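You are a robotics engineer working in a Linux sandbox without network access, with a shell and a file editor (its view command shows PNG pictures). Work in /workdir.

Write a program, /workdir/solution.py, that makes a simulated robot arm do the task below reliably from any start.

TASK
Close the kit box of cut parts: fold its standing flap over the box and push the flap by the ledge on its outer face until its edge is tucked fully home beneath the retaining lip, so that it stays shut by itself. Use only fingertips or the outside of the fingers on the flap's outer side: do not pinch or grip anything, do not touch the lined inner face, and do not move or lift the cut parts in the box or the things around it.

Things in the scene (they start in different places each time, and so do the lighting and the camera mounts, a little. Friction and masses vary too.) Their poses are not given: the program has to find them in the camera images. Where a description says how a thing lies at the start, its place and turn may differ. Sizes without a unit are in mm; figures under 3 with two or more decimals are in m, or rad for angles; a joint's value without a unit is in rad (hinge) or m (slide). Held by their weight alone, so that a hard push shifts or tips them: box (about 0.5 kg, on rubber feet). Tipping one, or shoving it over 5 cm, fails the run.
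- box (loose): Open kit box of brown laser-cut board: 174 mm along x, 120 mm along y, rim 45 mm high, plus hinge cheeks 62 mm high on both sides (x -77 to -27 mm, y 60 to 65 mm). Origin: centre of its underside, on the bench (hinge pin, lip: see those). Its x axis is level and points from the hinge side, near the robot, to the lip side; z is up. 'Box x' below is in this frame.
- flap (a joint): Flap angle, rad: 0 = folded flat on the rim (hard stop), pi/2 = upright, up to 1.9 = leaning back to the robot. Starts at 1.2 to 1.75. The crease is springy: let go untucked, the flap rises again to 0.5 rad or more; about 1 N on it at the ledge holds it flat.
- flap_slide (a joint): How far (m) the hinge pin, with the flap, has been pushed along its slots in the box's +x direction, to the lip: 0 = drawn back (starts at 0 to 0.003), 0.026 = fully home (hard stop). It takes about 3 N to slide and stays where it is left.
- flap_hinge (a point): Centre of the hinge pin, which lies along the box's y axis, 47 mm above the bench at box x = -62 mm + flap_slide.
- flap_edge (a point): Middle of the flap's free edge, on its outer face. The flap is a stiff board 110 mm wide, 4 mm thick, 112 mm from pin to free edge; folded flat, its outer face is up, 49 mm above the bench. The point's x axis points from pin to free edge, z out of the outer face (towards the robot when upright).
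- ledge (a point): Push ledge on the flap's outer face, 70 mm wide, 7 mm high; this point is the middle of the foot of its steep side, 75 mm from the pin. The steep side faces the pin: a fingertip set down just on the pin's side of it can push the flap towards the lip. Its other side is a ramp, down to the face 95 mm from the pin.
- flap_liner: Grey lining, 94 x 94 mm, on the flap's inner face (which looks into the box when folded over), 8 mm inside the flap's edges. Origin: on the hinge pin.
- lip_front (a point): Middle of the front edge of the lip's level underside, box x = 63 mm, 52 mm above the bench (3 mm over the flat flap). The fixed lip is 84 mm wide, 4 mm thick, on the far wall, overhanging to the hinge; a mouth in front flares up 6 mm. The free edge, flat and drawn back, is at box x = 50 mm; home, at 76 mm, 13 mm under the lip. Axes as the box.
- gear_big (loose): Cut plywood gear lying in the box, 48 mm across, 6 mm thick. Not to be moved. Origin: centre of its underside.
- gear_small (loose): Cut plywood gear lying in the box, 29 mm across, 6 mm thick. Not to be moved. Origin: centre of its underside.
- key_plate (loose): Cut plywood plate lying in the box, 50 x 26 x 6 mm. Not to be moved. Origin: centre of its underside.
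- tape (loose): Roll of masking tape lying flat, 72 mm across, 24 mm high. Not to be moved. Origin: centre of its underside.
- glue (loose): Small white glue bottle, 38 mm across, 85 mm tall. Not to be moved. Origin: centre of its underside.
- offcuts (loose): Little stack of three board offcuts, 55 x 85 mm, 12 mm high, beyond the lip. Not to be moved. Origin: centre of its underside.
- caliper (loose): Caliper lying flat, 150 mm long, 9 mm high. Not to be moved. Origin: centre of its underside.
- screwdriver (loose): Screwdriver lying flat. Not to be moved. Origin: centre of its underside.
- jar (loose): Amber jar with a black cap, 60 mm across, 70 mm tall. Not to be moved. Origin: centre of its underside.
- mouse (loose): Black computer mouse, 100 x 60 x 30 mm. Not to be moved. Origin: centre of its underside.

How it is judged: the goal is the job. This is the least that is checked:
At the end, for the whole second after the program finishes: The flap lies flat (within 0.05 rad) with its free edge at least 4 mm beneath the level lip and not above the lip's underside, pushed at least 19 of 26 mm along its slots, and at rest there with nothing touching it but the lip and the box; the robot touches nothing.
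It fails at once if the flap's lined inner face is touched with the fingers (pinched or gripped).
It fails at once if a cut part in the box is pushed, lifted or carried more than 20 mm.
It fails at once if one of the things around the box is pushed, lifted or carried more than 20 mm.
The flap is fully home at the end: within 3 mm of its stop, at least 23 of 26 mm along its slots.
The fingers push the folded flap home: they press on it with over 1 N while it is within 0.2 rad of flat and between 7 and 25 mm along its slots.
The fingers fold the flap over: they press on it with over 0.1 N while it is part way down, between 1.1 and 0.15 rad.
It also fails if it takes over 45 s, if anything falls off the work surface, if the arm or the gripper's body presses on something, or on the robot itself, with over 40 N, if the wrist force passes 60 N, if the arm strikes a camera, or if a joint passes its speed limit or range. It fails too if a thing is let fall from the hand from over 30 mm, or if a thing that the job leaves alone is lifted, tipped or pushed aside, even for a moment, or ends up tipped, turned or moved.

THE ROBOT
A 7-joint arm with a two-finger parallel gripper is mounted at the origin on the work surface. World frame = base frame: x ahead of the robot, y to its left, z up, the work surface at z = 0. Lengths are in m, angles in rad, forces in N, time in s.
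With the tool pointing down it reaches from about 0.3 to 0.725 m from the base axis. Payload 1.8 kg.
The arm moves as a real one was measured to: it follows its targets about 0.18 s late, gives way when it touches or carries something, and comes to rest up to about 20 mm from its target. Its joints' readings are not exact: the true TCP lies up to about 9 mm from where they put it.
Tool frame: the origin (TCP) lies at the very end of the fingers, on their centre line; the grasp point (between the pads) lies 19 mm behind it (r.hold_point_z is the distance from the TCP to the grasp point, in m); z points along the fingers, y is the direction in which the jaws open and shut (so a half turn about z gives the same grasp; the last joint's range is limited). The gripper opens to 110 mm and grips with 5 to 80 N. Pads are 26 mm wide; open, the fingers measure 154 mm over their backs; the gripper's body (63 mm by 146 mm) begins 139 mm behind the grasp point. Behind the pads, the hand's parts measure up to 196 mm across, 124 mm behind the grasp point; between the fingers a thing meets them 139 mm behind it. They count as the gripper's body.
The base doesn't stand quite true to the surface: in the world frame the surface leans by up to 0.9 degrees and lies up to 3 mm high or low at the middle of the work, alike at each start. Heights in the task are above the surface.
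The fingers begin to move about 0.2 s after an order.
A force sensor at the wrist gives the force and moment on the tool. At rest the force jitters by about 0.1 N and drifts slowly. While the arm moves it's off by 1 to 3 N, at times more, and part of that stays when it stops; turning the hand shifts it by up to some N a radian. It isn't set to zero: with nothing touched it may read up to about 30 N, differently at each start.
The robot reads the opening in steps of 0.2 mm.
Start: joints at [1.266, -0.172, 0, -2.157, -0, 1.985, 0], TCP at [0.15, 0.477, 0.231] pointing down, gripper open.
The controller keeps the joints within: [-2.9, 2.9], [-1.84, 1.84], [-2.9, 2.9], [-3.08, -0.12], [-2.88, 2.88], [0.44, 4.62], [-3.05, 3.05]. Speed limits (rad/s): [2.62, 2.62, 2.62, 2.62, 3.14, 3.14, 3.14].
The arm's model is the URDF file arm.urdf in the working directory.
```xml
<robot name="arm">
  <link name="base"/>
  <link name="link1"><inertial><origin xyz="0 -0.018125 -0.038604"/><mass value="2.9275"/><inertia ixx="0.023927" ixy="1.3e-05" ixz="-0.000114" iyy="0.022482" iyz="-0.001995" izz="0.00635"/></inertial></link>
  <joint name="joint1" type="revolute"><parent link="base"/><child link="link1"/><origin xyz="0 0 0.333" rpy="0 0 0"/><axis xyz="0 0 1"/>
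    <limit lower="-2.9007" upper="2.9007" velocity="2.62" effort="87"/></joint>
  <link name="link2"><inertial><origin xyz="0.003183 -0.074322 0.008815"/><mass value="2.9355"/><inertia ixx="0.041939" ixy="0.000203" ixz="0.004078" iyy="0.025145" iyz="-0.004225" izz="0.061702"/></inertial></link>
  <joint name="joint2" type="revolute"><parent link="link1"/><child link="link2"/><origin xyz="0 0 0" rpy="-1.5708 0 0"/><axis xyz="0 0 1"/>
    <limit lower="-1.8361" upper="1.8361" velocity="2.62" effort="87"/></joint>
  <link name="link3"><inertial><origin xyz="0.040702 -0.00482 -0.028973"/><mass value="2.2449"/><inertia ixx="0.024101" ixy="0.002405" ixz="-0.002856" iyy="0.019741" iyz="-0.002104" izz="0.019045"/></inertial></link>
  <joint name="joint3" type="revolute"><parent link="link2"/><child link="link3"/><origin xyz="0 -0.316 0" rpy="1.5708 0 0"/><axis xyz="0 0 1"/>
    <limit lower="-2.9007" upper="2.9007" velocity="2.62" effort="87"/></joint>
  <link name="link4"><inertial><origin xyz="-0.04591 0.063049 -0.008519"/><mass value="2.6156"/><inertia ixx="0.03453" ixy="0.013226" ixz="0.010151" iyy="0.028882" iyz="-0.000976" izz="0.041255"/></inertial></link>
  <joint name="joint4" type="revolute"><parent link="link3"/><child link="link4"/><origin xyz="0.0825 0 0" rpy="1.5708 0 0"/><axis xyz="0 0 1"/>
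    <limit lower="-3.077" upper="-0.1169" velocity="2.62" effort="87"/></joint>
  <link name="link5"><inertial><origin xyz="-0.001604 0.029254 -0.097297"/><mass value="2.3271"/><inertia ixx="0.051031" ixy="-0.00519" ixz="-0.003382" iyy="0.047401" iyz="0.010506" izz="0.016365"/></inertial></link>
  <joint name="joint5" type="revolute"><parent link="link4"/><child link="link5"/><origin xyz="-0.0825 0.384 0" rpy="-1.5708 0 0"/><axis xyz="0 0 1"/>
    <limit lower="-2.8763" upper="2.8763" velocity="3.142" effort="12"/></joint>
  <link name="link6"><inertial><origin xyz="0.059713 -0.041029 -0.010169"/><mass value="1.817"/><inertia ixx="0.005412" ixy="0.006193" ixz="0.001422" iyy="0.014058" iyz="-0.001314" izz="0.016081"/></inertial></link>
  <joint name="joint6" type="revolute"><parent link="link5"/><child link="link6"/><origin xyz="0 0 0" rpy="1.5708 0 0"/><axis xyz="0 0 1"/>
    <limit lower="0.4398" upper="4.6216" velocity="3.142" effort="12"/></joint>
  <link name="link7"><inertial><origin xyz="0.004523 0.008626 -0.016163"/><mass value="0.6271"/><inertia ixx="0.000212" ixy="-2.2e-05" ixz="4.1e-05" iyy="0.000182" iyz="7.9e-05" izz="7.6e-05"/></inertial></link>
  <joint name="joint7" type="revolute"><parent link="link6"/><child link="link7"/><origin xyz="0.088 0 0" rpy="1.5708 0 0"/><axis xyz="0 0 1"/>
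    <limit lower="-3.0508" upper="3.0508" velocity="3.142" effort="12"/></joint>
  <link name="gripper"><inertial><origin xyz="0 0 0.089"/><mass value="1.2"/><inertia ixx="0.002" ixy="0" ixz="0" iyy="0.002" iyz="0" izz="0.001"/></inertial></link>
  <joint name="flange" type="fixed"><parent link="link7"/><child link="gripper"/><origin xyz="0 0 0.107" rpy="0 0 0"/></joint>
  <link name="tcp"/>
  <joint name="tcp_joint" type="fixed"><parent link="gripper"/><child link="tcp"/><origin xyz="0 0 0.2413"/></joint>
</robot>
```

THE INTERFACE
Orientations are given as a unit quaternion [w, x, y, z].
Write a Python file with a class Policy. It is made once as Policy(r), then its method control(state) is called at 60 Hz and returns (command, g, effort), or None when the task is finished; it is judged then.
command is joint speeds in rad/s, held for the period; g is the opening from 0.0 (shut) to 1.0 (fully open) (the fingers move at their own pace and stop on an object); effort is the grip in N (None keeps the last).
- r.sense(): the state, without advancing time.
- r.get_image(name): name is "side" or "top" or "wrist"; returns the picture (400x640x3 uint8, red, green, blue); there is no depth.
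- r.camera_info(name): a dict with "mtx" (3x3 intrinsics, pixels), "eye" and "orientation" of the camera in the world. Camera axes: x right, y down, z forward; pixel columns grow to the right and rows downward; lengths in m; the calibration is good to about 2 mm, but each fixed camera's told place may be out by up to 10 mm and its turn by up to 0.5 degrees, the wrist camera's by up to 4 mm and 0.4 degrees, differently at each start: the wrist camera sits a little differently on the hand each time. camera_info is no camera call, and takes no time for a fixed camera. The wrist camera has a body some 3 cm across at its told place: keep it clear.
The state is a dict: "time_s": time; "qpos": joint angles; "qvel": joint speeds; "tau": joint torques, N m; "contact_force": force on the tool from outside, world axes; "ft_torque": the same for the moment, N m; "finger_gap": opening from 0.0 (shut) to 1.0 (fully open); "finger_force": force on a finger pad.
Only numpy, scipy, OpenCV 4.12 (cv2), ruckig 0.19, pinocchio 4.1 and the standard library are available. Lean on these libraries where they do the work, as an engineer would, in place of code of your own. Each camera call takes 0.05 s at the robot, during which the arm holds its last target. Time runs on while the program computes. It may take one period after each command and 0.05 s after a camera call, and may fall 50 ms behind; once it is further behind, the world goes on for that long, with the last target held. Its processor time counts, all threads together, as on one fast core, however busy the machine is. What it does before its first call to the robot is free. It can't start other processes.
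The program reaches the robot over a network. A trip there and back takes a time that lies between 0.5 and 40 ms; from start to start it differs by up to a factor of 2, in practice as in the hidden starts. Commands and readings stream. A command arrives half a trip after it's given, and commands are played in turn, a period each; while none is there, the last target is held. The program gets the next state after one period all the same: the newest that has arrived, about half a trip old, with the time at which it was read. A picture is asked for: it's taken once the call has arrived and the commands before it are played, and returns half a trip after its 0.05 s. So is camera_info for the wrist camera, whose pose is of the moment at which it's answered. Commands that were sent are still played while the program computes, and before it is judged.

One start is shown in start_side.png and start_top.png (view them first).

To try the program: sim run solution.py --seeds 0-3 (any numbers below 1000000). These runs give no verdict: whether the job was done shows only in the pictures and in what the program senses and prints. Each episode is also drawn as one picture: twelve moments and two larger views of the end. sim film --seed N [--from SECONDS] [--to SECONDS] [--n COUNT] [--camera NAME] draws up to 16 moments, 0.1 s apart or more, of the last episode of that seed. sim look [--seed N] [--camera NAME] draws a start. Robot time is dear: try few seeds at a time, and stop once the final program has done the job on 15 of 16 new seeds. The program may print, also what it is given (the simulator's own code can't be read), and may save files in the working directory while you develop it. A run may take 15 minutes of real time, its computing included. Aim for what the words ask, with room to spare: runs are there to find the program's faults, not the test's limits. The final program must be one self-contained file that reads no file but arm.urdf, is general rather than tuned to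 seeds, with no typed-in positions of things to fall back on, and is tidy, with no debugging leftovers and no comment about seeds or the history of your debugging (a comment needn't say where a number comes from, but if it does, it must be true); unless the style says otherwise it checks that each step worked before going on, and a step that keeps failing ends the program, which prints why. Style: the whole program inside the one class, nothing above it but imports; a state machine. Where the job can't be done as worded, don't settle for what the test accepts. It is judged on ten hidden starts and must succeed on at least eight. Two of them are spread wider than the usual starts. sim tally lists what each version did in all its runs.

View /workdir/start_side.png

View /workdir/start_top.png

```bash
cd /workdir; ls -la; sim --help; cat arm.urdf | head -5; nproc; python3 -V
```

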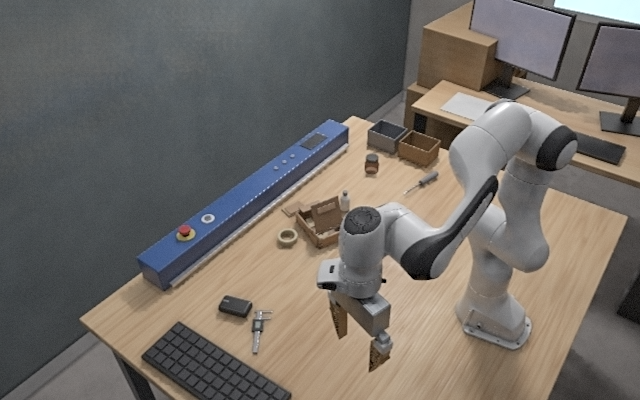

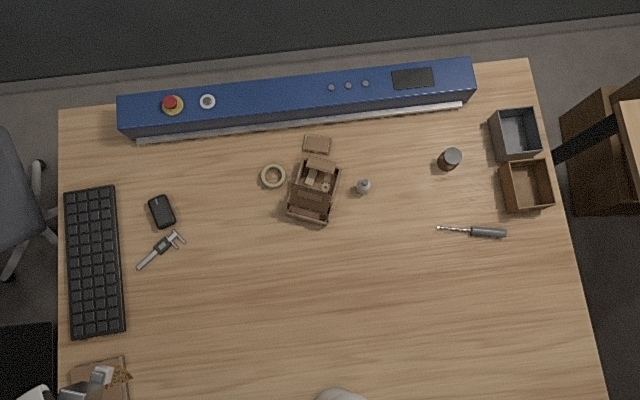

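```text
total 768
drwxr-xr-x  3 agent agent   4096 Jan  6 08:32 .
drwxr-xr-x 23 root  root    4096 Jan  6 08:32 ..
-rw-r--r--  1 agent agent   3548 Jan  1  1970 arm.urdf
drwxr-xr-x  2 agent agent   4096 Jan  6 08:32 pics
-rw-r--r--  1 agent agent 372239 Jan  1  1970 start_side.png
-rw-r--r--  1 agent agent 393794 Jan  1  1970 start_top.png
usage: sim [-h] {run,look,film,tally} ...

positional arguments:
  {run,look,film,tally}

options:
  -h, --help            show this help message and exit
<robot name="arm">
  <link name="base"/>
  <link name="link1"><inertial><origin xyz="0 -0.018125 -0.038604"/><mass value="2.9275"/><inertia ixx="0.023927" ixy="1.3e-05" ixz="-0.000114" iyy="0.022482" iyz="-0.001995" izz="0.00635"/></inertial></link>
  <joint name="joint1" type="revolute"><parent link="base"/><child link="link1"/><origin xyz="0 0 0.333" rpy="0 0 0"/><axis xyz="0 0 1"/>
    <limit lower="-2.9007" upper="2.9007" velocity="2.62" effort="87"/></joint>
4
Python 3.13.15
```

```bash
cd /workdir; sim run --help; sim look --help; sim film --help; sim tally; ls pics; python3 -c "import cv2, pinocchio, ruckig, scipy; print('ok')"; python3 -c "import matplotlib; print('mpl')"
```

```bash
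cd /workdir; for s in 0 1 2 3 4 5 6 7; do sim look --seed $s --camera top; done; sim look --seed 0 --camera wrist; ls pics
```

```text
usage: sim run [-h] [--seeds SEEDS] [--film] program

positional arguments:
  program

options:
  -h, --help     show this help message and exit
  --seeds SEEDS
  --film
usage: sim look [-h] [--seed SEED] [--camera CAMERA]

options:
  -h, --help       show this help message and exit
  --seed SEED
  --camera CAMERA
usage: sim film [-h] [--seed SEED] [--from START] [--to STOP] [--n N]
                [--camera CAMERA]

options:
  -h, --help       show this help message and exit
  --seed SEED
  --from START
  --to STOP
  --n N
  --camera CAMERA
no runs yet
ok
Traceback (most recent call last):
  File "<string>", line 1, in <module>
    import matplotlib; print('mpl')
    ^^^^^^^^^^^^^^^^^
ModuleNotFoundError: No module named 'matplotlib'
```

```text
picture: /workdir/pics/look_1.png
picture: /workdir/pics/look_2.png
picture: /workdir/pics/look_3.png
picture: /workdir/pics/look_4.png
picture: /workdir/pics/look_5.png
picture: /workdir/pics/look_6.png
picture: /workdir/pics/look_7.png
picture: /workdir/pics/look_8.png
picture: /workdir/pics/look_9.png
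look_1.png
look_2.png
look_3.png
look_4.png
look_5.png
look_6.png
look_7.png
look_8.png
look_9.png
```

```bash
cd /workdir; python3 -c "
import cv2,numpy as np
ims=[cv2.imread(f'pics/look_{i}.png') for i in range(1,10)]
print([i.shape for i in ims])
c=[cv2.resize(i[80:300,200:440],None,fx=2,fy=2,interpolation=cv2.INTER_CUBIC) for i in ims[:8]]
cv2.imwrite('pics/m.png',np.vstack([np.hstack(c[:4]),np.hstack(c[4:])]))"
```

View /workdir/pics/m.png

View /workdir/pics/look_9.png

```text
[(400, 640, 3), (400, 640, 3), (400, 640, 3), (400, 640, 3), (400, 640, 3), (400, 640, 3), (400, 640, 3), (400, 640, 3), (400, 640, 3)]
```

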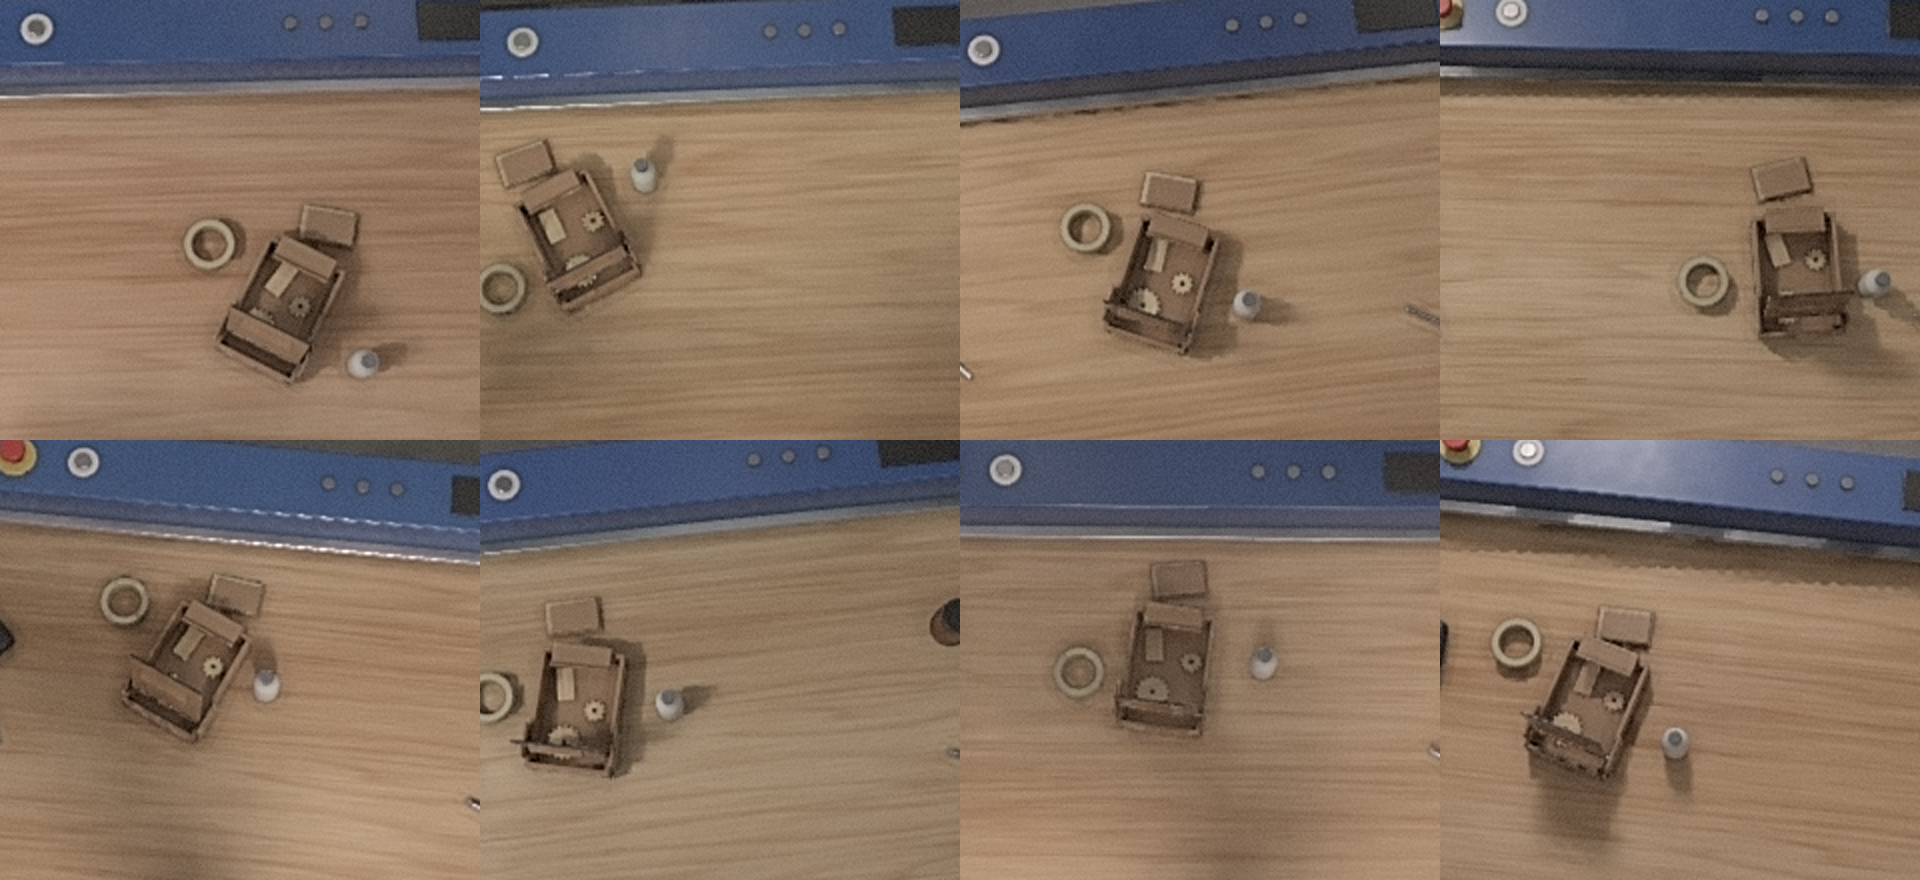

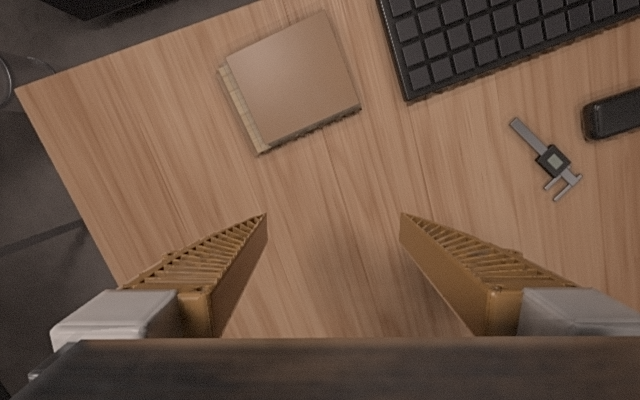

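```bash
mkdir -p /workdir/dev /workdir/data; cd /workdir; cat > dev/explore.py <<'E'
import numpy as np, cv2, pickle, time
import pinocchio as pin
from scipy.spatial.transform import Rotation as Rot
class Policy:
    def __init__(s,r):
        s.r=r; s.m=pin.buildModelFromUrdf('arm.urdf'); s.d=s.m.createData(); s.f=s.m.getFrameId('tcp')
        s.st=r.sense(); s.q=np.array(s.st['qpos']); s.g=0.; s.log=[]; s.shots=[]; s.gen=s.run()
    def fk(s,q):
        pin.framesForwardKinematics(s.m,s.d,np.array(q)); return s.d.oMf[s.f].copy()
    def ik(s,p,R,q):
        q=q.copy()
        for i in range(100):
            T=s.fk(q); e=np.r_[p-T.translation,pin.log3(R@T.rotation.T)]
            J=pin.computeFrameJacobian(s.m,s.d,q,s.f,pin.LOCAL_WORLD_ALIGNED)
            Jp=np.linalg.pinv(J); n=np.zeros(7); n[2]=-q[2]
            dq=Jp@e+(np.eye(7)-Jp@J)@n*0.5
            q+=dq*min(1,0.2/(np.abs(dq).max()+1e-9))
        return q
    def move(s,p,R,T):
        q0=s.q.copy(); q1=s.ik(np.array(p),R,q0); n=int(T*60)
        for i in range(1,n+1):
            u=i/n; u=u**3*(10-15*u+6*u*u); yield q0+(q1-q0)*u
        for i in range(50): yield q1
    def shot(s,n):
        im=s.r.get_image(n); ci=s.r.camera_info(n); st=s.r.sense()
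        s.shots.append((n,im,ci,st,s.q.copy()))
        T=s.fk(st['qpos']); Rc=Rot.from_quat(np.roll(ci['orientation'],-1)).as_matrix()
        print(n,st['time_s'],np.round(ci['eye'],4),np.round(ci['mtx'],1).tolist())
        if n=='wrist': print(' tcp',T.translation.round(4),'tgt',s.fk(s.q).translation.round(4),'cam in tool',(T.rotation.T@(ci['eye']-T.translation)).round(4),Rot.from_matrix(T.rotation.T@Rc).as_euler('xyz',True).round(2), np.round(st['contact_force'],2))
    def run(s):
        print(s.st, s.fk(s.q), s.r.hold_point_z)
        for n in ('top','side','wrist'): s.shot(n)
        def R(yaw,tilt): return Rot.from_euler('ZY',[yaw,-tilt]).as_matrix()@np.diag([1.,-1,-1])
        for p,y,t,T in (([.45,0,.25],0,0,2.5),([.52,-.08,.2],-.4,0,1.5),([.40,-.05,.2],-.4,.4,1.5),([.52,.05,.2],-.4,-.3,1.5),([.52,-.2,.2],.8,0,2.)):
            yield from s.move(p,R(y,t),T); s.shot('wrist')
        s.shot('top'); s.shot('side')
        pickle.dump((s.shots,s.log),open('data/explore.pkl','wb'))
    def control(s,st):
        s.st=st; s.log.append((st,s.q.copy()))
        q=next(s.gen,None)
        if q is None: return None
        v=(q-s.q)*60; s.q=q.copy(); return v,s.g,20
E
time sim run dev/explore.py --seeds 0
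```

```text
seed 0: ran (15.07 s)
  peaks (forces smoothed over 0.04 s; joint_speed as a share of its limit): {'wrist_N': 1.49, 'joint_speed': 0.55}
  printed:
    {'time_s': 0.0, 'qpos': array([ 1.26598810e+00, -1.69452511e-01,  2.11621699e-05, -2.15717544e+00,
           -2.26826451e-08,  1.98513287e+00,  2.25614335e-05]), 'qvel': array([-0.00262797, -0.0008551 , -0.00221094,  0.00015444,  0.00120592,
            0.00397036,  0.0001477 ]), 'tau': array([ -0.19649375, -27.47483859,  -0.39057806,  25.33792703,
             0.73063223,   2.67420878,   0.0742499 ]), 'contact_force': array([  6.85397995,  13.21121906, -22.13120693]), 'ft_torque': array([ 0.33868063, -0.42519653, -0.15118449]), 'finger_force': 0.0, 'finger_gap': 1.0004524886877828}   R =
         0.30011     0.953904 -0.000780732
        0.953901    -0.300111  -0.00246959
     -0.00259006 -3.59316e-06    -0.999997
      p = 0.149933 0.476612 0.229791
     0.0189
    top 0.0583 [ 0.362  -0.0255  1.2357] [[430.0, 0.0, 320.6], [0.0, 430.0, 202.7], [0.0, 0.0, 1.0]]
    side 0.1083 [-0.2082  1.0439  1.2555] [[510.5, 0.0, 324.0], [0.0, 510.5, 206.8], [0.0, 0.0, 1.0]]
    wrist 0.1667 [0.161  0.5485 0.4512] [[276.5, 0.0, 319.3], [0.0, 276.5, 197.9], [0.0, 0.0, 1.0]]
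     tcp [0.1499 0.4766 0.2298] tgt [0.1499 0.4766 0.2298] cam in tool [ 0.0713 -0.011  -0.2216] [-1.232e+01  1.000e-02  8.996e+01] [  6.9   13.23 -22.06]
    wrist 3.5583 [0.5292 0.0109 0.4682] [[276.5, 0.0, 319.3], [0.0, 276.5, 197.9], [0.0, 0.0, 1.0]]
     tcp [0.4594 0.0006 0.2461] tgt [ 0.45 -0.    0.25] cam in tool [ 0.0713 -0.011  -0.2216] [-1.232e+01  1.000e-02  8.996e+01] [  8.28  11.79 -22.29]
    wrist 5.9583 [ 0.5862 -0.0964  0.4182] [[276.5, 0.0, 319.3], [0.0, 276.5, 197.9], [0.0, 0.0, 1.0]]
     tcp [ 0.5139 -0.0789  0.1974] tgt [ 0.52 -0.08  0.2 ] cam in tool [ 0.0713 -0.011  -0.2216] [-1.232e+01  1.000e-02  8.996e+01] [  8.09  11.09 -22.32]
    wrist 8.3583 [ 0.3877 -0.035   0.4281] [[276.5, 0.0, 319.3], [0.0, 276.5, 197.9], [0.0, 0.0, 1.0]]
     tcp [ 0.3962 -0.0511  0.1957] tgt [ 0.4  -0.05  0.2 ] cam in tool [ 0.0713 -0.011  -0.2216] [-1.232e+01  1.000e-02  8.996e+01] [  8.47  11.17 -21.62]
    wrist 10.7583 [0.6481 0.0046 0.3871] [[276.5, 0.0, 319.3], [0.0, 276.5, 197.9], [0.0, 0.0, 1.0]]
     tcp [0.5241 0.043  0.1937] tgt [0.52 0.05 0.2 ] cam in tool [ 0.0713 -0.011  -0.2216] [-1.233e+01  1.000e-02  8.996e+01] [  8.04  10.86 -22.71]
    wrist 13.6583 [ 0.5689 -0.1416  0.4187] [[276.5, 0.0, 319.3], [0.0, 276.5, 197.9], [0.0, 0.0, 1.0]]
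     tcp [ 0.5233 -0.1955  0.1967] tgt [ 0.52 -0.2   0.2 ] cam in tool [ 0.0713 -0.011  -0.2216] [-1.232e+01  1.000e-02  8.996e+01] [  7.69  12.84 -22.04]
    top 13.7167 [ 0.362  -0.0255  1.2357] [[430.0, 0.0, 320.6], [0.0, 430.0, 202.7], [0.0, 0.0, 1.0]]
    side 13.7667 [-0.2082  1.0439  1.2555] [[510.5, 0.0, 324.0], [0.0, 510.5, 206.8], [0.0, 0.0, 1.0]]
seed 0 drawn, picture: /workdir/pics/film_1_0.png
1 run

real	0m14.738s
user	0m0.027s
sys	0m0.009s
```

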